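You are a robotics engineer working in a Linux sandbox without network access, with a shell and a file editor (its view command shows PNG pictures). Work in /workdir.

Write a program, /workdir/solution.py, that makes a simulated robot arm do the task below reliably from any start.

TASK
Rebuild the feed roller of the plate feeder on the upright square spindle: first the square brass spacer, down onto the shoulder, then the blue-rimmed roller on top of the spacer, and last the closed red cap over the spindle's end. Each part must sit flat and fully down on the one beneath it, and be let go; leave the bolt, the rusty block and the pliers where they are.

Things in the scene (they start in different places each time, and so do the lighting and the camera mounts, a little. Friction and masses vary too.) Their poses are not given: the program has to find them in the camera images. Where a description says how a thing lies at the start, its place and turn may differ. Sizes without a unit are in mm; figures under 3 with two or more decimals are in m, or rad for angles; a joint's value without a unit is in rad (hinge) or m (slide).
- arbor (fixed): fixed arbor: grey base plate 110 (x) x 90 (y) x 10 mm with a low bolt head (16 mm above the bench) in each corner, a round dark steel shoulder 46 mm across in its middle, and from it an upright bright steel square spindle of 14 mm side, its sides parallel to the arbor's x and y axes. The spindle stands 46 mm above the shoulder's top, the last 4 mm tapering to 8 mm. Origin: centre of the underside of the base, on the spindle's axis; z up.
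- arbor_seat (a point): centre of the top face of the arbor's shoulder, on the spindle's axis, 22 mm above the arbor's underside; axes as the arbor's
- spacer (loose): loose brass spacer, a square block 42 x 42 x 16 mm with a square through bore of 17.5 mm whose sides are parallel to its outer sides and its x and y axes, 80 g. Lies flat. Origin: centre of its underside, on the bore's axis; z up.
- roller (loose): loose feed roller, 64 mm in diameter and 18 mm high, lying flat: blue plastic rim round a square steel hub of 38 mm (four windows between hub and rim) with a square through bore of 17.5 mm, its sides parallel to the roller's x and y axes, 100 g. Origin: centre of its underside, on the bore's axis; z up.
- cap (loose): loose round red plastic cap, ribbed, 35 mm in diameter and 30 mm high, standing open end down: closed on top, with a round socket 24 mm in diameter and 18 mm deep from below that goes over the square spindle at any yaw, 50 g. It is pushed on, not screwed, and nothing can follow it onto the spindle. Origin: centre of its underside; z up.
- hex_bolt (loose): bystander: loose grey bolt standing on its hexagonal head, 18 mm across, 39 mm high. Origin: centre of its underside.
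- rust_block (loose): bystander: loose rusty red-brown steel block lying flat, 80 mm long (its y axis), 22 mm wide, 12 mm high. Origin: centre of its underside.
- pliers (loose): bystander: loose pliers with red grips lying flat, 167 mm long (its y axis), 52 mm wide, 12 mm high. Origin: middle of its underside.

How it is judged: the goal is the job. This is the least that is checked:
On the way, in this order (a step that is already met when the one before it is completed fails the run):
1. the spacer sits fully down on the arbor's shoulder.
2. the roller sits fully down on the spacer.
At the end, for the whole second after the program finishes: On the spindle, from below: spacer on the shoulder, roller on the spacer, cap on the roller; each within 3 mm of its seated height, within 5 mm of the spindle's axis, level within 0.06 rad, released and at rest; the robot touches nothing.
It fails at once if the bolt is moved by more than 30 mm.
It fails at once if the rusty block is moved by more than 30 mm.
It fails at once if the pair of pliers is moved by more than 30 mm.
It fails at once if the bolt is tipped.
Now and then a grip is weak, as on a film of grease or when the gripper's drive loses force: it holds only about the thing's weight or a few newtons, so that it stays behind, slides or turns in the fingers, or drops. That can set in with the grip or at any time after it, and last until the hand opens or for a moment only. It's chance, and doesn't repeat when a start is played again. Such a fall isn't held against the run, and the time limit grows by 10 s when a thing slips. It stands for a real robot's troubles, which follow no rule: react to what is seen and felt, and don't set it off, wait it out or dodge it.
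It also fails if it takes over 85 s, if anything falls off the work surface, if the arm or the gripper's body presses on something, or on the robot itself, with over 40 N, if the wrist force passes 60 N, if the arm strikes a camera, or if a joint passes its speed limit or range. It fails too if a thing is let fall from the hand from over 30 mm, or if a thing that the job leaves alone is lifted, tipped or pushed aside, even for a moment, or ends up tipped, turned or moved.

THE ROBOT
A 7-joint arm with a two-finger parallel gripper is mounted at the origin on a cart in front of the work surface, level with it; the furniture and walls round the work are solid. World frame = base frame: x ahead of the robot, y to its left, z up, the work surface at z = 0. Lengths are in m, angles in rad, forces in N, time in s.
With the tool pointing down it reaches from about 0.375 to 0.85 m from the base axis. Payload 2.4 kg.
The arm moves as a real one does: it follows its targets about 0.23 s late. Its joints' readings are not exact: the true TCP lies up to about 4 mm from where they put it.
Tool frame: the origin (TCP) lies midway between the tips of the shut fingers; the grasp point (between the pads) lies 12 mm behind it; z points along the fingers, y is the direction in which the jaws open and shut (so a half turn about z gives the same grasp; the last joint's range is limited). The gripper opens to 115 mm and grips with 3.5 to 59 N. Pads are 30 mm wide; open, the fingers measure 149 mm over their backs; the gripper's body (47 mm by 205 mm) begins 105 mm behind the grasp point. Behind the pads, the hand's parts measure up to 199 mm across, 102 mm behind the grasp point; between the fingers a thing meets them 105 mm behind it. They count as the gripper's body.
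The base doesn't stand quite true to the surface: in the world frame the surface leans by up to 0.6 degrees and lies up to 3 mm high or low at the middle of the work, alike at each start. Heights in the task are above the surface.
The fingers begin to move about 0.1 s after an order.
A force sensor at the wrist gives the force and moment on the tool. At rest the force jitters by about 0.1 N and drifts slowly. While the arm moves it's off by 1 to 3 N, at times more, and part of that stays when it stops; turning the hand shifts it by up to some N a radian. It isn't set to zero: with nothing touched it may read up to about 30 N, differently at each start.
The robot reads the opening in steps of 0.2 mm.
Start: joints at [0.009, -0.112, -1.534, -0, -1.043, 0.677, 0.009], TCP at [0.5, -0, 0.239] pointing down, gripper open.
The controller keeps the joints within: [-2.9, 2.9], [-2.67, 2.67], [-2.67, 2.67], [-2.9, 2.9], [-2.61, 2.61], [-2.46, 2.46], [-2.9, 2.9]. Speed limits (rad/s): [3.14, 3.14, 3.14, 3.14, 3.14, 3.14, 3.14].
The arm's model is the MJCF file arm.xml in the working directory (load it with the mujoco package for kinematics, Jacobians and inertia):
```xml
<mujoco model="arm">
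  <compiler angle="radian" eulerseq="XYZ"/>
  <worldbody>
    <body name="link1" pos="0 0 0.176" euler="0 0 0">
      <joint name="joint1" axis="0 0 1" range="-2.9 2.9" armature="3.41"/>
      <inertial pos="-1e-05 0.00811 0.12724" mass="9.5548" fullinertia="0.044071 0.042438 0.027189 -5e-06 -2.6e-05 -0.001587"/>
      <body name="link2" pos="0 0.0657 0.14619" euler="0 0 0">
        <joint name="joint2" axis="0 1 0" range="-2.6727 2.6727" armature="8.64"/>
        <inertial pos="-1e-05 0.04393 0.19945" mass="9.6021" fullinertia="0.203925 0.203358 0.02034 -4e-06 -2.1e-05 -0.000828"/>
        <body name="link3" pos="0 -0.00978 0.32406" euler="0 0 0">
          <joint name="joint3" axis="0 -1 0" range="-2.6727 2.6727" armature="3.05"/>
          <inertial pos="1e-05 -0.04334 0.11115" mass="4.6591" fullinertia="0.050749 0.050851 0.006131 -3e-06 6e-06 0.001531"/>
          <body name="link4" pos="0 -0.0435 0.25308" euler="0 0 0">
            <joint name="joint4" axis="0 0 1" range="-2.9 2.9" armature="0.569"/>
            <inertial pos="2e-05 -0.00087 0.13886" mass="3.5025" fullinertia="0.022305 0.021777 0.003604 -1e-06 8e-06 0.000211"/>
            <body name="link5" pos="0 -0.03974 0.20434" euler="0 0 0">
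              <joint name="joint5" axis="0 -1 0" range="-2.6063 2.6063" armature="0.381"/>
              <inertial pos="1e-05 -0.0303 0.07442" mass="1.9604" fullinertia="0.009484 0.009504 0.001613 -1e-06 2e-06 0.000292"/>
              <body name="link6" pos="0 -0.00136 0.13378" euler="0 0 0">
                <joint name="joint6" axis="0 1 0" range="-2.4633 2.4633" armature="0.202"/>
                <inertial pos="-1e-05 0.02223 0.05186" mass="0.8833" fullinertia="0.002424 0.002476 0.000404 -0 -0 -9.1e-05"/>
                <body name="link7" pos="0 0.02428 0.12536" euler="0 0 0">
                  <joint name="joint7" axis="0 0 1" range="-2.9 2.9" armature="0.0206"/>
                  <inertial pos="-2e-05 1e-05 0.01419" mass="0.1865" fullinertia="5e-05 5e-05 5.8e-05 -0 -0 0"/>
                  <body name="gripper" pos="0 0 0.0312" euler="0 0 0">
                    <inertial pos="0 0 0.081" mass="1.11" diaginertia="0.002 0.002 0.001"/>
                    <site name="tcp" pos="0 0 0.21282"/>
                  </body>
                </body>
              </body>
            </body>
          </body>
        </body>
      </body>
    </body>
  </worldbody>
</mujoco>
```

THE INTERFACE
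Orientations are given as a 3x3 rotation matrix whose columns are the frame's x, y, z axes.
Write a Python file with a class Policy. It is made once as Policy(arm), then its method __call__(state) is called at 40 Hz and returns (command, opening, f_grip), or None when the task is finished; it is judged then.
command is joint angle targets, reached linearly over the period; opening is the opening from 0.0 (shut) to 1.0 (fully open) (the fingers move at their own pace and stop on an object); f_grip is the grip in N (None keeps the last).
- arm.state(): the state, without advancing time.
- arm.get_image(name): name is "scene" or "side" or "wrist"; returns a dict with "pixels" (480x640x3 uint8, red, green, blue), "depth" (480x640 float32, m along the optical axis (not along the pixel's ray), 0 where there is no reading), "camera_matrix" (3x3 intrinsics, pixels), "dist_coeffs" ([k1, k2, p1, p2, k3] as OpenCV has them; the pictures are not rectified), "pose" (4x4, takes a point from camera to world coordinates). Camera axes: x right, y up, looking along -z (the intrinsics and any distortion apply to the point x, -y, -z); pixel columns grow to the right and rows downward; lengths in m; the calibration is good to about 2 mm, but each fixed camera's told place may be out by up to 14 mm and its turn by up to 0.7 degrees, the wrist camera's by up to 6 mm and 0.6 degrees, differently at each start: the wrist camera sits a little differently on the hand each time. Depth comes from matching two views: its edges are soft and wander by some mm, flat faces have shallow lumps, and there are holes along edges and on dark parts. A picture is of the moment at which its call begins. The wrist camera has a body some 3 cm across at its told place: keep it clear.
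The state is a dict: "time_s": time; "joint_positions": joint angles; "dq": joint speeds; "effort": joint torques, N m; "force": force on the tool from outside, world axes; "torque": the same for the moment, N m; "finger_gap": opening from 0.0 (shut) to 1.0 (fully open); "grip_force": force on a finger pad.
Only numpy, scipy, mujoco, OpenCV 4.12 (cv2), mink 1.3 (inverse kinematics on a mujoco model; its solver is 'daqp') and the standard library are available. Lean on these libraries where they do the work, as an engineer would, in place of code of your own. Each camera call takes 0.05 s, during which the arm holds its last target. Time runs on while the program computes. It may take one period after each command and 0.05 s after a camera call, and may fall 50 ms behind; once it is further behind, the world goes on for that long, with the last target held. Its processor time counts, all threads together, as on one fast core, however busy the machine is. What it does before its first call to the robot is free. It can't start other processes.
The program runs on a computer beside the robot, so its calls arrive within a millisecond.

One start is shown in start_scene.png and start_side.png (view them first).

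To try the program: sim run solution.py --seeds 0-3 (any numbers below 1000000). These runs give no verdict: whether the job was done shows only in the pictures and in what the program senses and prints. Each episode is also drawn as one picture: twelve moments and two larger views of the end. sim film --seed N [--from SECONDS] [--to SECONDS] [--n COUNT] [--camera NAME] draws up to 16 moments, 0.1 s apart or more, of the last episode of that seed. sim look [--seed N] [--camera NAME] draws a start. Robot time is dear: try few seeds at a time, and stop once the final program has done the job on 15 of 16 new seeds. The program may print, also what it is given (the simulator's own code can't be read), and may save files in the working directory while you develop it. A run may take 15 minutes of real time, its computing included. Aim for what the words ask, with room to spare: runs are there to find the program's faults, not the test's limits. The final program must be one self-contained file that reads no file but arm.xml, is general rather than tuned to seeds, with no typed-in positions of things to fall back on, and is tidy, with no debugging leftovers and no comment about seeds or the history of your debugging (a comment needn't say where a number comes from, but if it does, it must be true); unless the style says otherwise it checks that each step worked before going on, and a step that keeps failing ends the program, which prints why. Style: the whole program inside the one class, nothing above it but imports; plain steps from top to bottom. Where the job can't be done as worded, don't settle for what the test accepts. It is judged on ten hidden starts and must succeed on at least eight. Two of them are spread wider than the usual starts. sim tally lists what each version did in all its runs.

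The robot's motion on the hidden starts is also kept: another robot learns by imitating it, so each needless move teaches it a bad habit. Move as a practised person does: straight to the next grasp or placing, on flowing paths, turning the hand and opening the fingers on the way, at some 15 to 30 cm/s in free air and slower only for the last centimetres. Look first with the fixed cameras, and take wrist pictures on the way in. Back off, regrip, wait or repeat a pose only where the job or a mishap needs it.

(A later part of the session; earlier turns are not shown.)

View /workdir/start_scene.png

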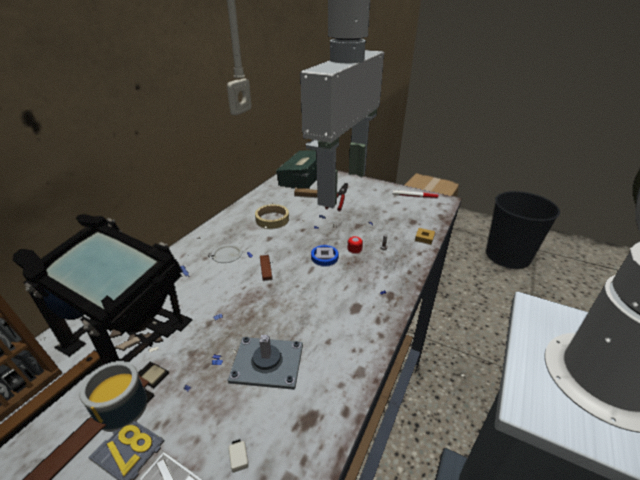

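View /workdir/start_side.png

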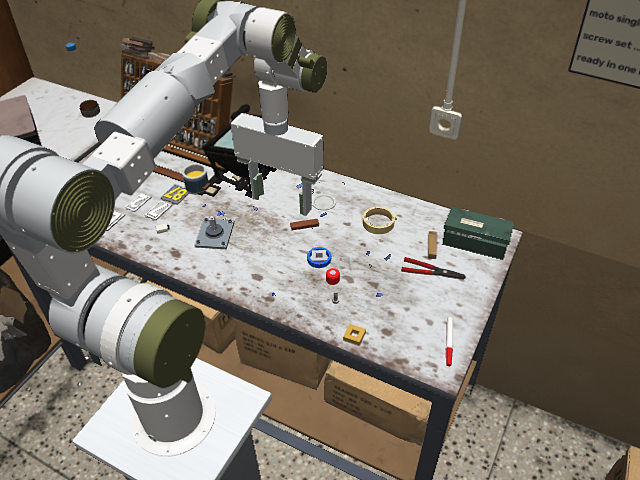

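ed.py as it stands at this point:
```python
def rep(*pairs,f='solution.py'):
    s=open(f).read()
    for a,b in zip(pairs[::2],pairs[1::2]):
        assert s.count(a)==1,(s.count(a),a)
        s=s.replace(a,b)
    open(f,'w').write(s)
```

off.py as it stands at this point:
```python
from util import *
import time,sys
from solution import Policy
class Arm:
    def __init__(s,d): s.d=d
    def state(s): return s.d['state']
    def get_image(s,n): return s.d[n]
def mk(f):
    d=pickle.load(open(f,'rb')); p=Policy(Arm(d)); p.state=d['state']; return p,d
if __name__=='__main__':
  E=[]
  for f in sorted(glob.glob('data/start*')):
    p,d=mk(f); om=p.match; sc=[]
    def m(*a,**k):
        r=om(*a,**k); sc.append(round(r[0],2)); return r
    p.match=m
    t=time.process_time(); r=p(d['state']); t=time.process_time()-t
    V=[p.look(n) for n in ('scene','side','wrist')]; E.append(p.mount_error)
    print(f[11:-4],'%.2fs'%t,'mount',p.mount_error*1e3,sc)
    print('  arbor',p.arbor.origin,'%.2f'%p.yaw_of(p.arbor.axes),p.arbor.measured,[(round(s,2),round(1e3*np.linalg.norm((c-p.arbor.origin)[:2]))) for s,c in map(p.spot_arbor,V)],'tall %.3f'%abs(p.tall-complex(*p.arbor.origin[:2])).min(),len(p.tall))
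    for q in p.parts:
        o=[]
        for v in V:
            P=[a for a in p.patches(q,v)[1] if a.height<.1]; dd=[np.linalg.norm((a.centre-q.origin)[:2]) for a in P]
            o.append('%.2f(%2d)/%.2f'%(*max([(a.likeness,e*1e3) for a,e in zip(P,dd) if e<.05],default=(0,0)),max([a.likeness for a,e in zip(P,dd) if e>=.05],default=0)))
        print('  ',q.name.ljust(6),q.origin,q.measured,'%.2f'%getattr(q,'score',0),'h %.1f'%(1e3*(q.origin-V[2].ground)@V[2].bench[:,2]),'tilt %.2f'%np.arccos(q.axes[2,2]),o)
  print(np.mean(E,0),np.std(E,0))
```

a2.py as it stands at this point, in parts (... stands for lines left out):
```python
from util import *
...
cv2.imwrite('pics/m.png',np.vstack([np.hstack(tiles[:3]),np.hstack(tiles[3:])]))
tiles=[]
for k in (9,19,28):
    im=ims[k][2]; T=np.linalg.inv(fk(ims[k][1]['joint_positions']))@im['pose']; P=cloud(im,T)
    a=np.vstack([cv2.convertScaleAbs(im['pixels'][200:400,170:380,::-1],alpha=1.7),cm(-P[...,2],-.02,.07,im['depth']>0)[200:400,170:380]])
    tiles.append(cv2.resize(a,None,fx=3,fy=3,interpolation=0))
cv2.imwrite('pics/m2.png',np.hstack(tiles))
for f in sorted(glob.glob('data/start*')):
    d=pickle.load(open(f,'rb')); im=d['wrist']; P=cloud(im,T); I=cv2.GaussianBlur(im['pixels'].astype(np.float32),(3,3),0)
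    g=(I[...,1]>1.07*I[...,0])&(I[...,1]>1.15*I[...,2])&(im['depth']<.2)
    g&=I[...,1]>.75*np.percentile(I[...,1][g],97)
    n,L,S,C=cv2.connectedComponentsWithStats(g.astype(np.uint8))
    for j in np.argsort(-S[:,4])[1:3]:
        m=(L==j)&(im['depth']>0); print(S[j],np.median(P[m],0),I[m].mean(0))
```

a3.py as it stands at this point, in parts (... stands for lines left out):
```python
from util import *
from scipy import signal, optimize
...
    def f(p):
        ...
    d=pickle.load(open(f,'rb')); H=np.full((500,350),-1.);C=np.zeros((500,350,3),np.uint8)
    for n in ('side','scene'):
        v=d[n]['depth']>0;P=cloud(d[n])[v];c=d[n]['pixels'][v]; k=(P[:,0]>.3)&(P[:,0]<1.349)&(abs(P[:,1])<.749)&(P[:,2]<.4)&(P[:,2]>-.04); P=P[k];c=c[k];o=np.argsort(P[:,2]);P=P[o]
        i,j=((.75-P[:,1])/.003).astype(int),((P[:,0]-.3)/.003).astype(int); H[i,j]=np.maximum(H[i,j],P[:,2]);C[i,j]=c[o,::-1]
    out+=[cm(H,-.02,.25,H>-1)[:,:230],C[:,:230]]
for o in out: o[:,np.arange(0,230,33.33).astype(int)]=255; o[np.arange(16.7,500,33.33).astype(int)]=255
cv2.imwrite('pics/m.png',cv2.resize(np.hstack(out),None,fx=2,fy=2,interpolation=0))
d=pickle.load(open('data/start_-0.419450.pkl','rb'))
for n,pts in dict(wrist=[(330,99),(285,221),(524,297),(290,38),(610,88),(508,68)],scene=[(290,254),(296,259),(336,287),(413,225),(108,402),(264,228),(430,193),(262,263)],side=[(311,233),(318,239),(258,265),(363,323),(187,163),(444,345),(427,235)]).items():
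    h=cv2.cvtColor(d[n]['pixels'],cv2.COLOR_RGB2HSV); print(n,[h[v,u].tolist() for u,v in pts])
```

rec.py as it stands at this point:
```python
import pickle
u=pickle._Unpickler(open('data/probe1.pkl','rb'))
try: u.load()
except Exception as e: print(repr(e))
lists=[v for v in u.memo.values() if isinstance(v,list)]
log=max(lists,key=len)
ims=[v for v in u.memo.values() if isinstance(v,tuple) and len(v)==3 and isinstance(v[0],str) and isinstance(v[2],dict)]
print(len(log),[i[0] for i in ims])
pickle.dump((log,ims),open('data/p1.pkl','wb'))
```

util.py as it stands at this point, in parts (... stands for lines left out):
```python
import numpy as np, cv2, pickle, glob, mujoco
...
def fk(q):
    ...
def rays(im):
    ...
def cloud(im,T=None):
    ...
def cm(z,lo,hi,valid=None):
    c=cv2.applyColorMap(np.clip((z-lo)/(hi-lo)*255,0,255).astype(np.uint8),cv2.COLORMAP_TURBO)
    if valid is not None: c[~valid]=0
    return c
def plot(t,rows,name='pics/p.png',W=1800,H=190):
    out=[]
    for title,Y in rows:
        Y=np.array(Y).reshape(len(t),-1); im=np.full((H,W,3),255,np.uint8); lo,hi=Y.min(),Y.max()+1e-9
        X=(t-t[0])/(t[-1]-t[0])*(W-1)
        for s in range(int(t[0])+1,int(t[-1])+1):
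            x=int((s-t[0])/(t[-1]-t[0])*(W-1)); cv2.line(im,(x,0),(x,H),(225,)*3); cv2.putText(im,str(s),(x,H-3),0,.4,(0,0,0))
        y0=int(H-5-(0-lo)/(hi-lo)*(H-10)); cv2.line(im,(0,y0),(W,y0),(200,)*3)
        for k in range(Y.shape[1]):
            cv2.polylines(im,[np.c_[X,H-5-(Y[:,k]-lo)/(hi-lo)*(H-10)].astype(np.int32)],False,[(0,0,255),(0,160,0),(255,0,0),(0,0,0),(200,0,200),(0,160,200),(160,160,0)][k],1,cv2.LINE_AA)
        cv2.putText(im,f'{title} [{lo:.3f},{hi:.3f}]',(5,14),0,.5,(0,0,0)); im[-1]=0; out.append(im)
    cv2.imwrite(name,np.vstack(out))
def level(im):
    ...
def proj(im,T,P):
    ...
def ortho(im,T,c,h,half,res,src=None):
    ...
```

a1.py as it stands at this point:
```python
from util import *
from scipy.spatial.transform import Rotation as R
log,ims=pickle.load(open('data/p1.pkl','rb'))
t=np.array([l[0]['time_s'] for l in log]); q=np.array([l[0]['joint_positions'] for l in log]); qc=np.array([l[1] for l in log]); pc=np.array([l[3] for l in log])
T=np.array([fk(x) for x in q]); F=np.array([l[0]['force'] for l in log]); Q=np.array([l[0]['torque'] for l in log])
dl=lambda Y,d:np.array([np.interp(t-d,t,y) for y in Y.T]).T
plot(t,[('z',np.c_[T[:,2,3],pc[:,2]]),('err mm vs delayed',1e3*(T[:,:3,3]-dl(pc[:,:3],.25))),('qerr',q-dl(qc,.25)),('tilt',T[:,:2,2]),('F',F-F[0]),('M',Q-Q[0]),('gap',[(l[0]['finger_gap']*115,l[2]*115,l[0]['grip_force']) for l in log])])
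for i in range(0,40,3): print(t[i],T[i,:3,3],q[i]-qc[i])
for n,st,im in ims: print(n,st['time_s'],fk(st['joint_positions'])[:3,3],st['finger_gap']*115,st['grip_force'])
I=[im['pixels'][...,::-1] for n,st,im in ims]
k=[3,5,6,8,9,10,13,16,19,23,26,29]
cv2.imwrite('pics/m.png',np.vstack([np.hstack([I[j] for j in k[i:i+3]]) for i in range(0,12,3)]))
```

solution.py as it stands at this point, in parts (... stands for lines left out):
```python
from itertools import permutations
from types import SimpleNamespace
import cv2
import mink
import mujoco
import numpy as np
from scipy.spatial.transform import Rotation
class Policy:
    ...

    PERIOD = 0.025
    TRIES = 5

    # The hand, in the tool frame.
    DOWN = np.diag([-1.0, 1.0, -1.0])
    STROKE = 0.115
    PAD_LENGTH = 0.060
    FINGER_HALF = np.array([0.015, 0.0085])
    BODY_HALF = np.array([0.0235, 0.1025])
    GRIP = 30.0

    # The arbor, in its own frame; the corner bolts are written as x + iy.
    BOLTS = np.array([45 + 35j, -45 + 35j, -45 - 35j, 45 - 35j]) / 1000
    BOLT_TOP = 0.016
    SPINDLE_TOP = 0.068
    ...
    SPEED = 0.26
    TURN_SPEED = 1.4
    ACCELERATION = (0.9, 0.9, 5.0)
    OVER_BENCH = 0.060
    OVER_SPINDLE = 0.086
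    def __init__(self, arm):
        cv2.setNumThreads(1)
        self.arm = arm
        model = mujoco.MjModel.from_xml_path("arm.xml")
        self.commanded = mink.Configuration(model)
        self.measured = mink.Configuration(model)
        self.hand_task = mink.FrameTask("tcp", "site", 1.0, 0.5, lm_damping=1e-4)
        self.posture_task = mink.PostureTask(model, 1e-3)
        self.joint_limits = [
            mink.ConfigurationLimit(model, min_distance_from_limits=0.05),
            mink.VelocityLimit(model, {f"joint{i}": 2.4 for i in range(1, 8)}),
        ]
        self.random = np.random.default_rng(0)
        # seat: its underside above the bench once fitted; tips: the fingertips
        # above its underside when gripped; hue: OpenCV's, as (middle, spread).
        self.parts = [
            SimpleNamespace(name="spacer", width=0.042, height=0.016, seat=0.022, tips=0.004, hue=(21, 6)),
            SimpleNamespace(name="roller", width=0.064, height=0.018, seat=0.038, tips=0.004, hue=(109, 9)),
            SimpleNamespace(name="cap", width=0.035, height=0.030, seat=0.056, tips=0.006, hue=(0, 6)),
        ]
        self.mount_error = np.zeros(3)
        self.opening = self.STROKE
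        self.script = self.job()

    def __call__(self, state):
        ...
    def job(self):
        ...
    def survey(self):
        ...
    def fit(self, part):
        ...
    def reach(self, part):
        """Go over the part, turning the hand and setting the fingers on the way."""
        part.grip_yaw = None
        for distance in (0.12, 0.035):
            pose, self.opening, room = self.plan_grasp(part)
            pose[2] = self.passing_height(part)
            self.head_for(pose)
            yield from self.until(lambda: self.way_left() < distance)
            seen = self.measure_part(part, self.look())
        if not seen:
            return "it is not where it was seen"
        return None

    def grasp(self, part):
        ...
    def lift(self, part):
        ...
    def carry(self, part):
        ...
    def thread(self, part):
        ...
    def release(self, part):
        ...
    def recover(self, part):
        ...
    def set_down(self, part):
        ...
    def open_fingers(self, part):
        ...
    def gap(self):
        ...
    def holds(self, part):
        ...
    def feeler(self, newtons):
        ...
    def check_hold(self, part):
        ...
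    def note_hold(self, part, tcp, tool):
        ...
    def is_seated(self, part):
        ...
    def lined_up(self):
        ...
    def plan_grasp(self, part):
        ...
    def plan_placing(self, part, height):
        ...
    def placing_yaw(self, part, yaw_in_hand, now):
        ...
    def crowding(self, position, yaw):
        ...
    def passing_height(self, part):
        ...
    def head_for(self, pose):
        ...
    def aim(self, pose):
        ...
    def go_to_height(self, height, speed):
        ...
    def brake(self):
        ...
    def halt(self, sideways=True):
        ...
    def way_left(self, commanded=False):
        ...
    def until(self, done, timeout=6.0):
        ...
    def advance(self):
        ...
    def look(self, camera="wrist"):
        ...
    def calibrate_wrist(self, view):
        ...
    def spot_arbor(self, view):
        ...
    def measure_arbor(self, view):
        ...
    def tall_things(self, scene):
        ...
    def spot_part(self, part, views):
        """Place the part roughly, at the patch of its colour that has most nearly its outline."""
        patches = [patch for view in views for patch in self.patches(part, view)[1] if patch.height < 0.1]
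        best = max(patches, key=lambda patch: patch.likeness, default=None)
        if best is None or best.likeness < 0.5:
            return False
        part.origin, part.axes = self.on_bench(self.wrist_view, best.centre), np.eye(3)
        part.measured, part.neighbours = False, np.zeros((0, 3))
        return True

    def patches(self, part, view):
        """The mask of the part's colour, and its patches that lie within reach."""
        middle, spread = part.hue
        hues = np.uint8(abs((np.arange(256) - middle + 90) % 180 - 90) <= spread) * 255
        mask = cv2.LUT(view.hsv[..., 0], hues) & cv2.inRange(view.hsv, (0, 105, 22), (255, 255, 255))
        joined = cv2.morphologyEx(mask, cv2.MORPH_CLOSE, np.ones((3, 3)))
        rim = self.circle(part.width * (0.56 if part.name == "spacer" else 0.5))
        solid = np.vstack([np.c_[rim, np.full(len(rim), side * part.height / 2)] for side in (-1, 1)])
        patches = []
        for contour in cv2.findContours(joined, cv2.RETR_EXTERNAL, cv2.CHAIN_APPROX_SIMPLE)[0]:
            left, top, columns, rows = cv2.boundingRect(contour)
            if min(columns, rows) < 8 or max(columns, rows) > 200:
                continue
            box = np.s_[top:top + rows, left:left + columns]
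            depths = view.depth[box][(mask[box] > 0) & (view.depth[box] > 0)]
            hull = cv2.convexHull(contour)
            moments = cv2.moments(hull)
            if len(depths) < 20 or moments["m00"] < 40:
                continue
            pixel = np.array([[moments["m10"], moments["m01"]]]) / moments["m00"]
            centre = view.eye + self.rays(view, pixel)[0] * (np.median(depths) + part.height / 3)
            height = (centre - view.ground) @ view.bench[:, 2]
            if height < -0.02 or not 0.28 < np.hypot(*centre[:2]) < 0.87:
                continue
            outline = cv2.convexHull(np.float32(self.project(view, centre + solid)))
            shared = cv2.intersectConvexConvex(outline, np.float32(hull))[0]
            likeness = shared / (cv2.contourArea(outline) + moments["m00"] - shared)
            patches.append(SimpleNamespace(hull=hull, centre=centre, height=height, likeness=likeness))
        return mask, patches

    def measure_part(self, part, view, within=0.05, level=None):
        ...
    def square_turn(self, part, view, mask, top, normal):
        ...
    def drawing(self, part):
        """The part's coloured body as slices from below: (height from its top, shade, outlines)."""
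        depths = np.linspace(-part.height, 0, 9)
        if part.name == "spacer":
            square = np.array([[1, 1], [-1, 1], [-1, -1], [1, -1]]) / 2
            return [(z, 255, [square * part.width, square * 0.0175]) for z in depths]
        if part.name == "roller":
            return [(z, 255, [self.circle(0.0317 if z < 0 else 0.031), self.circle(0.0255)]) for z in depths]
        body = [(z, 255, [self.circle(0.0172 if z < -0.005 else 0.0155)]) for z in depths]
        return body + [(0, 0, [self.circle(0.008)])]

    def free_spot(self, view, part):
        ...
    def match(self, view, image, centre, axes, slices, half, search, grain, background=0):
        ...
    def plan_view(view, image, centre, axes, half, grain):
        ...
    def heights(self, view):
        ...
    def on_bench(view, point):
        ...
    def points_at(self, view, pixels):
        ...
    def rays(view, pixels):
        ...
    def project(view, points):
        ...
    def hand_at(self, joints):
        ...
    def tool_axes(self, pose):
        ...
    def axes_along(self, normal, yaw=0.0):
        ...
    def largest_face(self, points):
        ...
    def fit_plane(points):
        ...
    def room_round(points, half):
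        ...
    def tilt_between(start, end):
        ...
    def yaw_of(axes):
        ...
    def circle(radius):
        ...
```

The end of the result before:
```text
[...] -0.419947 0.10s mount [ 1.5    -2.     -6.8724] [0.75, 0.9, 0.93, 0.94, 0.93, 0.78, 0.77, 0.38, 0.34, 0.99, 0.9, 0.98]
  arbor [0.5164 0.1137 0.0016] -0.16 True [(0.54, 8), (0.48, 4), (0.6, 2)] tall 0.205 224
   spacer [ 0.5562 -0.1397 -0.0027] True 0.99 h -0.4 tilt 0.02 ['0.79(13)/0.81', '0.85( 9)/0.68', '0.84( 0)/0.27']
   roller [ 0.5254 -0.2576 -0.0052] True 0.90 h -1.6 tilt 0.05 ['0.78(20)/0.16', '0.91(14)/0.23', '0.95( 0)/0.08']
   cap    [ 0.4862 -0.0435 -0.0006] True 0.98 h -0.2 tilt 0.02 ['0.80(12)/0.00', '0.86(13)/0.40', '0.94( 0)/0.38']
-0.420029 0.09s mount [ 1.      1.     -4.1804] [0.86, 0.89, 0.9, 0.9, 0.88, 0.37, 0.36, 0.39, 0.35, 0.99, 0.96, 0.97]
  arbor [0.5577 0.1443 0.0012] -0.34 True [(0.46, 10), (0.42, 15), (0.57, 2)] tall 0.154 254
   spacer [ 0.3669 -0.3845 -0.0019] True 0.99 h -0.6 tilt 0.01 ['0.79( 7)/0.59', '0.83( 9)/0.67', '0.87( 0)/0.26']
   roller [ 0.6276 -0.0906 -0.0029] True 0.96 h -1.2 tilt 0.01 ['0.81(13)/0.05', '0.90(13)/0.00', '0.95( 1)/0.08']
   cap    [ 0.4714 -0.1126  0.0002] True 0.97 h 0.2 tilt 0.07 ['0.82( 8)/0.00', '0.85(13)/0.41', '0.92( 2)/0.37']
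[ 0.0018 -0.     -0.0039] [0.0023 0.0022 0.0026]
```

```bash
cd /workdir; python - <<'E'
from ed import rep
rep('''        """Place the part roughly, at the patch of its colour that has most nearly its outline."""
        patches = [patch for view in views for patch in self.patches(part, view)[1] if patch.height < 0.1]
        best = max(patches, key=lambda patch: patch.likeness, default=None)
        if best is None or best.likeness < 0.5:
            return False
        part.origin, part.axes = self.on_bench(self.wrist_view, best.centre), np.eye(3)
''','''        """Place the part roughly, where the views agree best on its colour, outline and height."""
        patches = [patch for view in views for patch in self.patches(part, view)[1]
                   if patch.likeness > 0.5 and patch.height < 0.06]
        if not patches:
            return False
        centres = np.array([patch.centre for patch in patches])
        weights = [patch.likeness ** 4 * np.exp(-((patch.height - part.height / 2) / 0.025) ** 2)
                   for patch in patches]
        votes = (np.linalg.norm(centres[:, None, :2] - centres[:, :2], axis=2) < 0.04) * weights
        best = votes[np.argmax(votes.sum(axis=1))]
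        if best.sum() < 0.2:
            return False
        part.origin, part.axes = self.on_bench(self.wrist_view, best @ centres / best.sum()), np.eye(3)
''','''        if part.name == "spacer":
            square = np.array([[1, 1], [-1, 1], [-1, -1], [1, -1]]) / 2
''','''        square = np.array([[1, 1], [-1, 1], [-1, -1], [1, -1]]) / 2
        if part.name == "spacer":
''','''            return [(z, 255, [self.circle(0.0317 if z < 0 else 0.031), self.circle(0.0255)]) for z in depths]
''','''            rim = [self.circle(0.0315), self.circle(0.0255)]
            return [layer for z in depths for layer in ((z, 255, rim), (z, 0, [square * 0.038]))]
''')
E
cat > off2.py <<'E'
from off import *
for f in sorted(glob.glob('data/start*')):
    p,d=mk(f); p(d['state']); V=[p.look(n) for n in ('scene','side','wrist')]; o=[]
    for q in p.parts:
        P=[a for v in V for a in p.patches(q,v)[1] if a.likeness>.5 and a.height<.06]; w=np.array([a.likeness**4*np.exp(-((a.height-q.height/2)/.025)**2) for a in P]); near=np.array([np.linalg.norm((a.centre-q.origin)[:2])<.04 for a in P])
        o.append('%s %.2f/%.2f m%d %.2f'%(q.name,w[near].sum(),w[~near].sum(),q.measured,getattr(q,'score',0)))
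    print(o)
p,d=mk('data/start_-0.419450.pkl'); p(d['state'])
log,ims=pickle.load(open('data/p1.pkl','rb'))
lf=p.largest_face; N=[0]
def f(P):
    r=lf(P); N[0]=r[1]; return r
p.largest_face=f
for i,(n,st,im) in enumerate(ims):
    d['state']=st; d['wrist']=im; t0=time.process_time(); v=p.look(); t1=time.process_time(); p.measure_arbor(v); t2=time.process_time()
    q=p.parts[0 if i<12 else 1 if i<22 else 2]; ok=p.measure_part(q,v,within=.5); t3=time.process_time()
    print(n.ljust(9),'arb',int(p.arbor.in_sight),(1e3*(p.arbor.origin+.068*p.arbor.axes[:,2])).round(1),'%.3f'%(p.yaw_of(p.arbor.axes)%np.pi),'|',int(ok),'%.2f'%q.score,(1e3*q.origin).round(1),'%.3f'%p.yaw_of(q.axes),'h %.1f'%(1e3*(q.origin-v.ground)@v.bench[:,2]),'tool',(1e3*(q.origin-v.tcp)@v.tool).round(1),'n',(N[0]@v.bench)[:2].round(3),'ms %d %d %d'%(1e3*(t1-t0),1e3*(t2-t1),1e3*(t3-t2)))
t=time.process_time(); p.plan_grasp(p.parts[1].__dict__.update(grip_yaw=None) or p.parts[1]); print(time.process_time()-t)
t=time.process_time(); p.advance(); p.way_left(); print(time.process_time()-t)
E
python off2.py
```

```text
['spacer 1.44/0.64 m1 0.99', 'roller 1.75/0.00 m1 0.94', 'cap 1.45/0.00 m1 0.98']
['spacer 1.58/0.59 m1 0.98', 'roller 1.92/0.00 m1 0.97', 'cap 1.08/0.00 m1 0.98']
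['spacer 1.43/0.37 m1 0.98', 'roller 1.80/0.09 m1 0.97', 'cap 1.71/0.00 m1 0.99']
['spacer 1.54/0.44 m1 0.99', 'roller 1.97/0.07 m1 0.98', 'cap 1.44/0.14 m1 0.97']
['spacer 1.42/0.34 m1 0.99', 'roller 1.56/0.00 m1 0.96', 'cap 1.64/0.00 m1 0.98']
['spacer 1.34/1.05 m1 0.99', 'roller 2.00/0.00 m1 0.98', 'cap 1.25/0.00 m1 0.96']
['spacer 1.47/0.36 m1 0.99', 'roller 1.98/0.10 m1 0.99', 'cap 1.61/0.15 m1 0.99']
['spacer 1.00/1.01 m0 0.00', 'roller 1.27/0.00 m1 0.85', 'cap 1.62/0.00 m1 0.98']
['spacer 1.46/0.34 m1 0.97', 'roller 1.23/0.06 m1 0.82', 'cap 1.46/0.00 m1 0.98']
['spacer 1.51/0.31 m1 0.97', 'roller 1.69/0.00 m1 0.98', 'cap 1.41/0.00 m1 0.98']
['spacer 1.47/0.31 m1 0.99', 'roller 1.72/0.00 m1 0.98', 'cap 1.32/0.00 m1 0.98']
['spacer 1.57/0.33 m1 0.93', 'roller 1.70/0.00 m1 0.97', 'cap 1.42/0.00 m1 0.98']
['spacer 1.48/0.71 m1 0.99', 'roller 2.12/0.00 m1 0.97', 'cap 1.44/0.16 m1 0.98']
['spacer 1.47/0.34 m1 0.99', 'roller 1.69/0.00 m1 0.98', 'cap 1.57/0.00 m1 0.99']
['spacer 1.48/0.42 m1 0.98', 'roller 1.98/0.00 m1 0.98', 'cap 1.49/0.00 m1 0.98']
['spacer 1.44/0.33 m1 0.99', 'roller 2.00/0.10 m1 0.98', 'cap 1.33/0.00 m1 0.98']
['spacer 1.50/0.29 m1 0.99', 'roller 1.91/0.11 m1 0.95', 'cap 1.46/0.00 m1 0.97']
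['spacer 1.39/0.35 m1 0.98', 'roller 1.72/0.00 m1 0.94', 'cap 1.54/0.14 m1 0.98']
['spacer 1.41/0.81 m1 0.99', 'roller 1.81/0.00 m1 0.97', 'cap 1.69/0.00 m1 0.98']
['spacer 1.44/0.30 m1 0.99', 'roller 1.89/0.00 m1 0.98', 'cap 1.68/0.00 m1 0.97']
start     arb 1 [525.1 135.5  71.9] 2.549 | 1 0.99 [607.8 -46.1  -0.3] 0.052 h -0.1 tool [-117.9  -47.1  228.2] n [ 0.007 -0.005] ms 3 8 10
start2    arb 1 [525.1 135.6  71.9] 2.550 | 1 0.99 [607.8 -45.9  -0.5] 0.048 h -0.3 tool [-108.   -46.2  239. ] n [ 0.001 -0.024] ms 3 8 9
moving    arb 1 [525.4 135.2  72.1] 2.549 | 1 0.99 [608.  -46.1  -0.4] 0.054 h -0.3 tool [-84.1 -36.3 210.2] n [-0.026 -0.002] ms 3 7 9
sp_above  arb 1 [526.7 134.1  72.5] 2.547 | 1 0.99 [609.1 -47.    0. ] 0.065 h -0.4 tool [ -5.2   1.5 110.9] n [-0.004 -0.007] ms 3 7 10
moving    arb 1 [526.8 133.6  72.3] 2.547 | 1 0.99 [608.9 -48.1   0. ] 0.059 h -0.2 tool [-4.2  1.  67.7] n [0.011 0.001] ms 3 7 10
sp_at     arb 0 [526.8 133.6  72.3] 2.547 | 1 0.99 [609.1 -49.   -0.2] 0.059 h -0.2 tool [-4.9  0.1 12.5] n [0.002 0.007] ms 3 7 10
sp_grip   arb 0 [526.8 133.6  72.3] 2.547 | 1 0.99 [609.1 -48.7  -0.1] 0.046 h -0.1 tool [-5.2  0.3 12.1] n [0.002 0.002] ms 3 7 10
sp_lift   arb 1 [526.7 134.2  72.5] 2.548 | 1 0.99 [610.8 -48.6  85.8] 0.048 h 85.4 tool [-5.2  0.4 12.1] n [-0.009  0.001] ms 3 7 10
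moving    arb 1 [524.7 134.3  70.6] 2.544 | 1 0.99 [562.6  54.8  92.3] -0.309 h 91.5 tool [-5.3  0.5 12.1] n [-0.009  0.   ] ms 3 7 9
sp_over   arb 1 [523.1 134.3  69.1] 2.548 | 1 0.99 [526.6 128.7  83.1] -0.555 h 82.1 tool [-5.1  0.2 12.2] n [-0.012 -0.003] ms 3 8 10
sp_down   arb 1 [523.1 134.   69.1] 2.546 | 1 0.99 [528.3 128.8  68.4] -0.556 h 67.4 tool [-5.1  0.2 12. ] n [-0.007 -0.02 ] ms 3 7 9
sp_left   arb 1 [523.3 134.4  69.2] 2.547 | 1 0.99 [635.7  57.   -1. ] 0.433 h -0.2 tool [-135.    -2.7  115.3] n [-0.01   0.002] ms 3 5 10
moving    arb 1 [523.7 134.2  69.7] 2.547 | 1 0.90 [450.9  16.3  -1.1] -0.270 h -0.9 tool [   7.4 -104.3  120.3] n [-0.001 -0.014] ms 3 5 11
ro_above  arb 1 [525.1 133.   71.2] 2.547 | 1 0.95 [452.4  15.5   0.4] -0.266 h -0.8 tool [ -0.8   1.2 109.9] n [ 0.013 -0.013] ms 3 7 11
moving    arb 1 [525.1 132.1  71. ] 2.546 | 1 0.95 [452.6  14.6   0.6] -0.271 h -0.4 tool [-1.3  1.  67.3] n [ 0.012 -0.009] ms 3 8 11
ro_at     arb 1 [525.3 131.   70.7] 2.545 | 1 0.95 [452.7  13.5   0.4] -0.271 h -0.4 tool [-1.5 -0.1 11.8] n [-0.003 -0.004] ms 3 7 11
ro_grip   arb 1 [525.3 131.1  70.7] 2.547 | 1 0.99 [452.6  13.9   0.2] -0.268 h -0.6 tool [-1.5  0.3 11.8] n [-0.002 -0.011] ms 3 7 11
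ro_lift   arb 1 [525.2 132.7  71.1] 2.548 | 1 0.99 [454.2  14.   85.6] -0.278 h 84.4 tool [-1.4  0.3 12. ] n [0.007 0.01 ] ms 3 8 11
moving    arb 1 [523.9 133.6  70. ] 2.548 | 1 0.99 [493.4  81.8  89.6] -0.471 h 88.4 tool [-1.5  0.4 12. ] n [-0.008  0.012] ms 3 7 11
ro_over   arb 1 [523.2 134.2  69.2] 2.546 | 1 0.99 [523.4 130.3  83.3] -0.599 h 82.2 tool [-1.6  0.3 11.8] n [-0.009  0.009] ms 3 7 11
ro_down   arb 1 [523.2 134.   69.1] 2.546 | 1 0.99 [523.9 130.5  63.7] -0.595 h 62.7 tool [-1.3  0.2 11.7] n [ 0.035 -0.028] ms 3 7 11
ro_left   arb 1 [523.3 134.5  69.2] 2.547 | 1 0.99 [523.5 135.9  22.6] -0.625 h 21.4 tool [ 1.8  4.4 91. ] n [-0.003  0.01 ] ms 3 6 11
moving    arb 1 [524.7 133.9  70.9] 2.545 | 0 0.97 [ 387.2 -279.9   -3.2] 0.000 h 1.5 tool [ -34.2 -335.6  124. ] n [-0.003  0.011] ms 3 7 0
cap_above arb 0 [524.7 133.9  70.9] 2.545 | 1 0.99 [ 393.  -283.4    0.3] 0.000 h -0.4 tool [ -4.3  -8.8 111.1] n [-0.019 -0.021] ms 3 1 7
moving    arb 0 [524.7 133.9  70.9] 2.545 | 1 0.99 [ 392.8 -284.     0.3] 0.000 h -0.3 tool [-4.5 -6.7 67.6] n [ 0.011 -0.019] ms 3 1 7
cap_at    arb 0 [524.7 133.9  70.9] 2.545 | 1 0.99 [ 392.7 -285.     0.3] 0.000 h -0.1 tool [-4.6 -7.8 12. ] n [0.022 0.007] ms 3 2 7
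cap_grip  arb 0 [524.7 133.9  70.9] 2.545 | 1 0.99 [ 392.3 -276.4    0.5] 0.000 h -0.0 tool [-4.3  0.8 11.5] n [ 0.014 -0.004] ms 3 1 7
cap_lift  arb 0 [524.7 133.9  70.9] 2.545 | 1 0.99 [ 393.6 -277.3   86. ] 0.000 h 85.2 tool [-4.3  0.8 11.6] n [ 0.01  -0.007] ms 3 1 7
moving    arb 1 [526.3 132.8  72.1] 2.547 | 1 0.99 [472.5 -40.   92. ] 0.000 h 91.1 tool [-4.2  0.6 11.6] n [ 0.016 -0.004] ms 3 7 7
cap_over  arb 1 [522.9 134.1  69.2] 2.551 | 1 0.99 [525.9 129.8  83.5] 0.000 h 82.4 tool [-4.2  0.4 11.6] n [-0.009  0.002] ms 3 7 7
0.003512693000000233
0.0005691700000003408
```

```bash
cd /workdir; cat > off3.py <<'E'
from off import *
rows=[]
for f in sorted(glob.glob('data/start*')):
    p,d=mk(f); p(d['state']); q=p.parts[0]
    for n in ('scene','side'):
        v=p.look(n); m,P=p.patches(q,v)
        for a in P:
            if a.likeness>.5 and a.height<.06:
                ins=cv2.fillConvexPoly(np.zeros_like(m),a.hull,1)>0
                rows.append((n,'far%.1f'%(round(a.centre[0]/.065)) if a.centre[1]>.3 else 'oth' if a.likeness<.74 else 'true',[a.centre[0],a.likeness,a.height*1e3,(m[ins]>0).mean(),*np.median(v.hsv[ins&(m>0)],0)]))
for k in sorted({r[:2] for r in rows}):
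    A=np.array([r[2] for r in rows if r[:2]==k]); print(k,len(A),'\n  ',A.min(0).round(2),'\n  ',A.max(0).round(2))
E
python off3.py
```

```text
('scene', 'far10.0') 14 
   [  0.67   0.56  28.18   0.96  22.   166.   139.  ] 
   [  0.68   0.64  30.14   0.98  23.   182.   149.  ]
('scene', 'far11.0') 6 
   [  0.68   0.6   28.65   0.96  22.   170.   140.  ] 
   [  0.69   0.64  30.44   0.98  23.   182.   145.  ]
('scene', 'far9.0') 20 
   [  0.6    0.51  -3.37   0.65  25.   161.   142.  ] 
   [  0.61   0.88   1.15   0.82  26.   178.   151.  ]
('scene', 'oth') 6 
   [  0.74   0.5    8.1    0.19  16.   106.    53.5 ] 
   [  0.79   0.55  15.32   0.8   21.   118.    91.  ]
('scene', 'true') 20 
   [  0.36   0.77   6.05   0.92  17.   126.5   99.  ] 
   [  0.64   0.85  12.31   0.97  20.   157.   151.  ]
('side', 'far9.0') 20 
   [  0.59   0.66  -5.19   0.41  25.   169.   128.  ] 
   [  0.61   0.71   5.4    0.76  26.   197.   149.  ]
('side', 'oth') 12 
   [  0.72   0.54  -0.24   0.2   16.   110.    49.  ] 
   [  0.81   0.61  13.43   0.55  22.   125.5   75.  ]
('side', 'true') 20 
   [  0.37   0.82   2.73   0.86  19.   131.   133.  ] 
   [  0.64   0.88  11.29   0.96  24.   172.   154.  ]
```

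```bash
cd /workdir; python - <<'E'
from ed import rep
rep('''                   if patch.likeness > 0.5 and patch.height < 0.06]
''','''                   if patch.likeness > 0.5 and patch.height < 0.06
                   and all(np.linalg.norm((patch.centre - place)[:2]) > 0.03 for place in part.not_at)]
''','''                   for patch in patches]
        votes''','''                   * min(1, patch.fill / part.fill) ** 8 for patch in patches]
        votes''','''            patches.append(SimpleNamespace(hull=hull, centre=centre, height=height, likeness=likeness))
''','''            inside = cv2.fillConvexPoly(np.zeros((rows, columns), np.uint8), hull - [left, top], 1)
            patches.append(SimpleNamespace(hull=hull, centre=centre, height=height, likeness=likeness,
                                           fill=cv2.mean(mask[box], inside)[0] / 255))
''','if best.sum() < 0.2','if best.sum() < 0.15',
'''        # above its underside when gripped; hue: OpenCV's, as (middle, spread).
        self.parts = [
            SimpleNamespace(name="spacer", width=0.042, height=0.016, seat=0.022, tips=0.004, hue=(21, 6)),
            SimpleNamespace(name="roller", width=0.064, height=0.018, seat=0.038, tips=0.004, hue=(109, 9)),
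            SimpleNamespace(name="cap", width=0.035, height=0.030, seat=0.056, tips=0.006, hue=(0, 6)),
        ]
''','''        # above its underside when gripped; hue: OpenCV's, as (middle, spread);
        # fill: the share of its outline that has that hue, seen at a slant.
        self.parts = [
            SimpleNamespace(name=name, width=width, height=height, seat=seat, tips=tips, hue=hue, fill=fill,
                            not_at=[])
            for name, width, height, seat, tips, hue, fill in (
                ("spacer", 0.042, 0.016, 0.022, 0.004, (20, 6), 0.9),
                ("roller", 0.064, 0.018, 0.038, 0.004, (109, 9), 0.3),
                ("cap", 0.035, 0.030, 0.056, 0.006, (0, 6), 0.7))]
''','''        if not seen:
            return "it is not''','''        if not seen:
            part.not_at.append(part.origin)
            return "it is not''')
E
cat > touch_tail.py <<'E'

Base=Policy
class Policy(Base):
    def job(s):
        s.commanded.update(s.state["joint_positions"]); s.posture_task.set_target(s.state["joint_positions"])
        s.pose=np.r_[s.tcp,0,0,0]; s.goal=s.pose.copy(); s.velocity=np.zeros(6); s.pace=np.zeros(3)
        s.survey(); p=s.free_spot(s.wrist_view,s.parts[1]); s.opening=.045
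        s.head_for(np.r_[p[:2],p[2]+.015,0,0,0]); yield from s.until(lambda:s.way_left()<.003)
        v=s.look(); t=s.feeler(3); s.go_to_height(p[2]-.01,.01); yield from s.until(t)
        print('mount',s.mount_error,'spot',p,'tip over bench at touch',(s.tcp-v.ground)@v.bench[:,2],s.tcp); s.halt(); yield s.advance()
E
cat solution.py touch_tail.py > probe2.py; sim run probe2.py --seeds 4,6
```

```text
seed 4: ran (4.53 s, 0.05 s of it while the program computed)
  peaks (forces smoothed over 0.04 s; joint_speed as a share of its limit): {'wrist_N': 7.86, 'joint_speed': 0.16}
  printed:
    mount [-0.0005     -0.0005      0.00154423] spot [4.67731788e-01 3.56609986e-02 1.93483971e-04] tip over bench at touch 0.0031430742404190298 [0.46775472 0.03567493 0.00309275]
seed 6: ran (4.45 s, 0.05 s of it while the program computed)
  peaks (forces smoothed over 0.04 s; joint_speed as a share of its limit): {'wrist_N': 6.5, 'joint_speed': 0.14}
  printed:
    mount [ 0.0015     -0.002      -0.00738212] spot [ 0.56770402 -0.00804391 -0.00107669] tip over bench at touch 0.00304363938457082 [ 0.56772674 -0.00804457  0.00257171]
seed 4 drawn, picture: /workdir/pics/film_23_4.png
seed 6 drawn, picture: /workdir/pics/film_23_6.png
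2 run
```

```bash
cd /workdir; sed -i 's/PAD_LENGTH = 0.060/PAD_LENGTH = 0.063/' solution.py; cat > dev_tail.py <<'E'

import pickle
Base=Policy
class Tap:
    def __init__(s,arm): s.a=arm; s.ims=[]
    def state(s): return s.a.state()
    def get_image(s,n):
        st=s.a.state(); im=s.a.get_image(n); s.ims.append((n,st,im)); return im
class Policy(Base):
    def __init__(s,arm):
        super().__init__(Tap(arm)); s.log=[]; np.set_printoptions(precision=1,suppress=True,linewidth=200)
    def __call__(s,st):
        r=super().__call__(st)
        if r is not None: s.log.append((st,r[0],r[1],s.pose.copy(),s.goal.copy()))
        else:
            tag='%.6f'%s.arm.ims[1][2]['pose'][0,3]; print('tag',tag,'t %.1f'%st['time_s'])
            I=[(n,a,dict(im,depth=(im['depth']*1e4).clip(0,65000).astype(np.uint16))) for n,a,im in s.arm.ims]
            pickle.dump((s.log,I[:38]),open(f'data/run_{tag}.pkl','wb'))
        return r
    def check_hold(s,p):
        r=super().check_hold(p)
        print('  %.2f'%s.state['time_s'],p.name,'rel',1e3*(p.origin-s.arbor.origin)@s.arbor.axes,'dyaw %.3f'%((s.yaw_of(p.axes)-s.yaw_of(s.arbor.axes)+np.pi/4)%(np.pi/2)-np.pi/4),'held',1e3*p.held_origin,'tilt %.2f'%np.arccos(min(1,-p.held_axes[2,2])),'arb',int(s.arbor.in_sight),'gap %.1f F %.0f yaw %.2f'%(1e3*s.gap(),s.state['grip_force'],s.pose[3]),r or '')
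        return r
    def release(s,p):
        r=yield from super().release(p)
        print('  %.2f'%s.state['time_s'],'released',1e3*(p.origin-s.arbor.origin)@s.arbor.axes); return r
    def recover(s,p):
        print('  %.2f recover gap %.1f F %.1f'%(s.state['time_s'],1e3*s.gap(),s.state['grip_force']),1e3*s.tcp)
        r=yield from super().recover(p)
        print('  %.2f'%s.state['time_s'],'found',1e3*p.origin,p.measured,100*p.axes[:,2]); return r
E
cat > go.sh <<'E'
cat solution.py dev_tail.py $2 > dev.py; sim run dev.py --seeds $1
E
sh go.sh 0-1
```

```text
seed 0: ran (23.11 s, 0.11 s of it while the program computed)
  peaks (forces smoothed over 0.04 s; joint_speed as a share of its limit): {'wrist_N': 5.31, 'joint_speed': 0.42}
  printed:
      3.80 spacer rel [ 59.3 -31.6  91.9] dyaw 0.114 held [0.3 0.4 5.2] tilt 0.02 arb 1 gap 41.7 F 30 yaw -0.58 
      4.30 spacer rel [ 7.6 -1.4 89.4] dyaw -0.002 held [0.3 0.3 5.4] tilt 0.02 arb 1 gap 41.7 F 29 yaw -0.59 
      6.33 spacer rel [-0.3  0.5 22.6] dyaw -0.030 held [0.5 0.4 5.5] tilt 0.02 arb 1 gap 41.7 F 29 yaw -0.59 
      6.90 released [ 0.   0.6 21.9]
    spacer: seated
      10.85 roller rel [  5.5 -65.3  84.2] dyaw 0.092 held [0.3 0.4 4.7] tilt 0.02 arb 1 gap 62.0 F 30 yaw -0.56 
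      11.32 roller rel [ 1.9 -6.9 87.3] dyaw 0.002 held [0.4 0.3 5. ] tilt 0.02 arb 1 gap 62.0 F 30 yaw -0.57 
      13.05 roller rel [-0.1  0.4 38.6] dyaw -0.000 held [0.3 0.3 4.9] tilt 0.02 arb 1 gap 62.0 F 30 yaw -0.57 
      13.55 released [ 0.2  0.5 37.3]
    roller: seated
      18.98 cap rel [ 19.  -63.6  88.8] dyaw 0.596 held [-0.4  0.5  6.4] tilt 0.02 arb 1 gap 34.5 F 30 yaw -0.57 
      19.43 cap rel [ 2.9 -6.9 87.5] dyaw 0.594 held [-0.5  0.5  6.3] tilt 0.02 arb 1 gap 34.5 F 30 yaw -0.57 
      20.75 cap rel [-0.3  0.4 56.5] dyaw 0.593 held [-0.5  0.5  6.3] tilt 0.02 arb 1 gap 34.5 F 30 yaw -0.57 
      21.23 released [-0.1  0.2 55.7]
    cap: seated
    tag -0.419450 t 21.8
seed 1: ran (29.55 s)
  peaks (forces smoothed over 0.04 s; joint_speed as a share of its limit): {'wrist_N': 6.21, 'joint_speed': 0.44}
  printed:
      6.12 spacer rel [-49.3 -45.2  90.5] dyaw -0.010 held [1.7 1.1 4.4] tilt 0.01 arb 1 gap 41.7 F 30 yaw 0.53 
      6.58 spacer rel [-4.6 -5.9 87. ] dyaw 0.004 held [1.6 1.  4.1] tilt 0.01 arb 1 gap 41.7 F 30 yaw 0.54 
      8.62 spacer rel [-0.1  0.3 22.2] dyaw -0.042 held [1.6 1.2 4.1] tilt 0.01 arb 1 gap 41.7 F 30 yaw 0.53 
      9.20 released [ 0.5 -0.6 21.8]
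    spacer: seated
      17.12 roller rel [-37.  -55.5  90.8] dyaw -0.019 held [1.8 0.2 4.4] tilt 0.01 arb 1 gap 63.8 F 30 yaw 0.16 
      17.60 roller rel [-2.9 -6.1 87. ] dyaw 0.005 held [1.9 0.3 4.4] tilt 0.01 arb 1 gap 63.8 F 30 yaw 0.19 
      19.32 roller rel [-0.2  0.3 38.4] dyaw -0.002 held [1.9 0.3 4.2] tilt 0.01 arb 1 gap 63.8 F 30 yaw 0.18 
      19.82 released [ 0.2  0.2 37.5]
    roller: seated
      25.43 cap rel [-22.2 -62.   90.4] dyaw -0.524 held [1.2 1.4 6.5] tilt 0.06 arb 1 gap 34.5 F 30 yaw 0.53 
      25.88 cap rel [-1.5 -7.1 87.2] dyaw -0.524 held [1.1 1.3 6.4] tilt 0.06 arb 1 gap 34.5 F 30 yaw 0.53 
      27.25 cap rel [ 0.5 -0.1 56.7] dyaw -0.521 held [0.9 1.2 6.5] tilt 0.06 arb 1 gap 34.5 F 30 yaw 0.53 
      27.73 released [ 1.2 -0.9 56.1]
    cap: seated
    tag -0.401529 t 28.2
seed 0 drawn, picture: /workdir/pics/film_25_0.png
seed 1 drawn, picture: /workdir/pics/film_25_1.png
2 run
```

```bash
cd /workdir; cat > pl.py <<'E'
from util import *
import sys
log,ims=pickle.load(open(f'data/run_{sys.argv[1]}.pkl','rb'))
a,b=(float(x) for x in sys.argv[2:4]) if len(sys.argv)>2 else (0,999)
log=[l for l in log if a<=l[0]['time_s']<=b]
t=np.array([l[0]['time_s'] for l in log]); q=np.array([l[0]['joint_positions'] for l in log]); pc=np.array([l[3] for l in log])
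X=np.array([fk(x)[:3,3] for x in q]); F=np.array([l[0]['force'] for l in log]); V=np.gradient(X,t,axis=0)
plot(t,[('z',np.c_[X[:,2],pc[:,2]].clip(-1,.15)),('speed, lateral',np.c_[np.linalg.norm(V,axis=1),np.linalg.norm(V[:,:2],axis=1)]),('xy',X[:,:2]),('yaw tilt',pc[:,3:]),('q',q),('F',F-F[0]),('gap',[(l[0]['finger_gap']*115,l[2]*115,l[0]['grip_force']) for l in log])],H=160)
s=np.r_[0,np.cumsum(np.linalg.norm(np.diff(X[:,:2],axis=0),axis=1))]; k=min(1780/s[-1],1500); im=np.full((240,1800,3),255,np.uint8)
cv2.polylines(im,[np.c_[10+s*k,230-X[:,2]*k].astype(np.int32)],False,(0,0,0),1,cv2.LINE_AA); cv2.imwrite('pics/p.png',np.vstack([cv2.imread('pics/p.png'),im]))
I=[cv2.putText(cv2.convertScaleAbs(i['pixels'][60:420,80:530,::-1],alpha=1.5),'%.2f'%st['time_s'],(5,20),0,.7,(0,255,255),2) for n,st,i in ims if n=='wrist' and a<=st['time_s']<=b][:20]
I+=[I[0]*0]*(-len(I)%4); cv2.imwrite('pics/m.png',np.vstack([np.hstack(I[i:i+4]) for i in range(0,len(I),4)]))
E
python pl.py -0.401529
```

View /workdir/pics/film_25_1.png

View /workdir/pics/p.png

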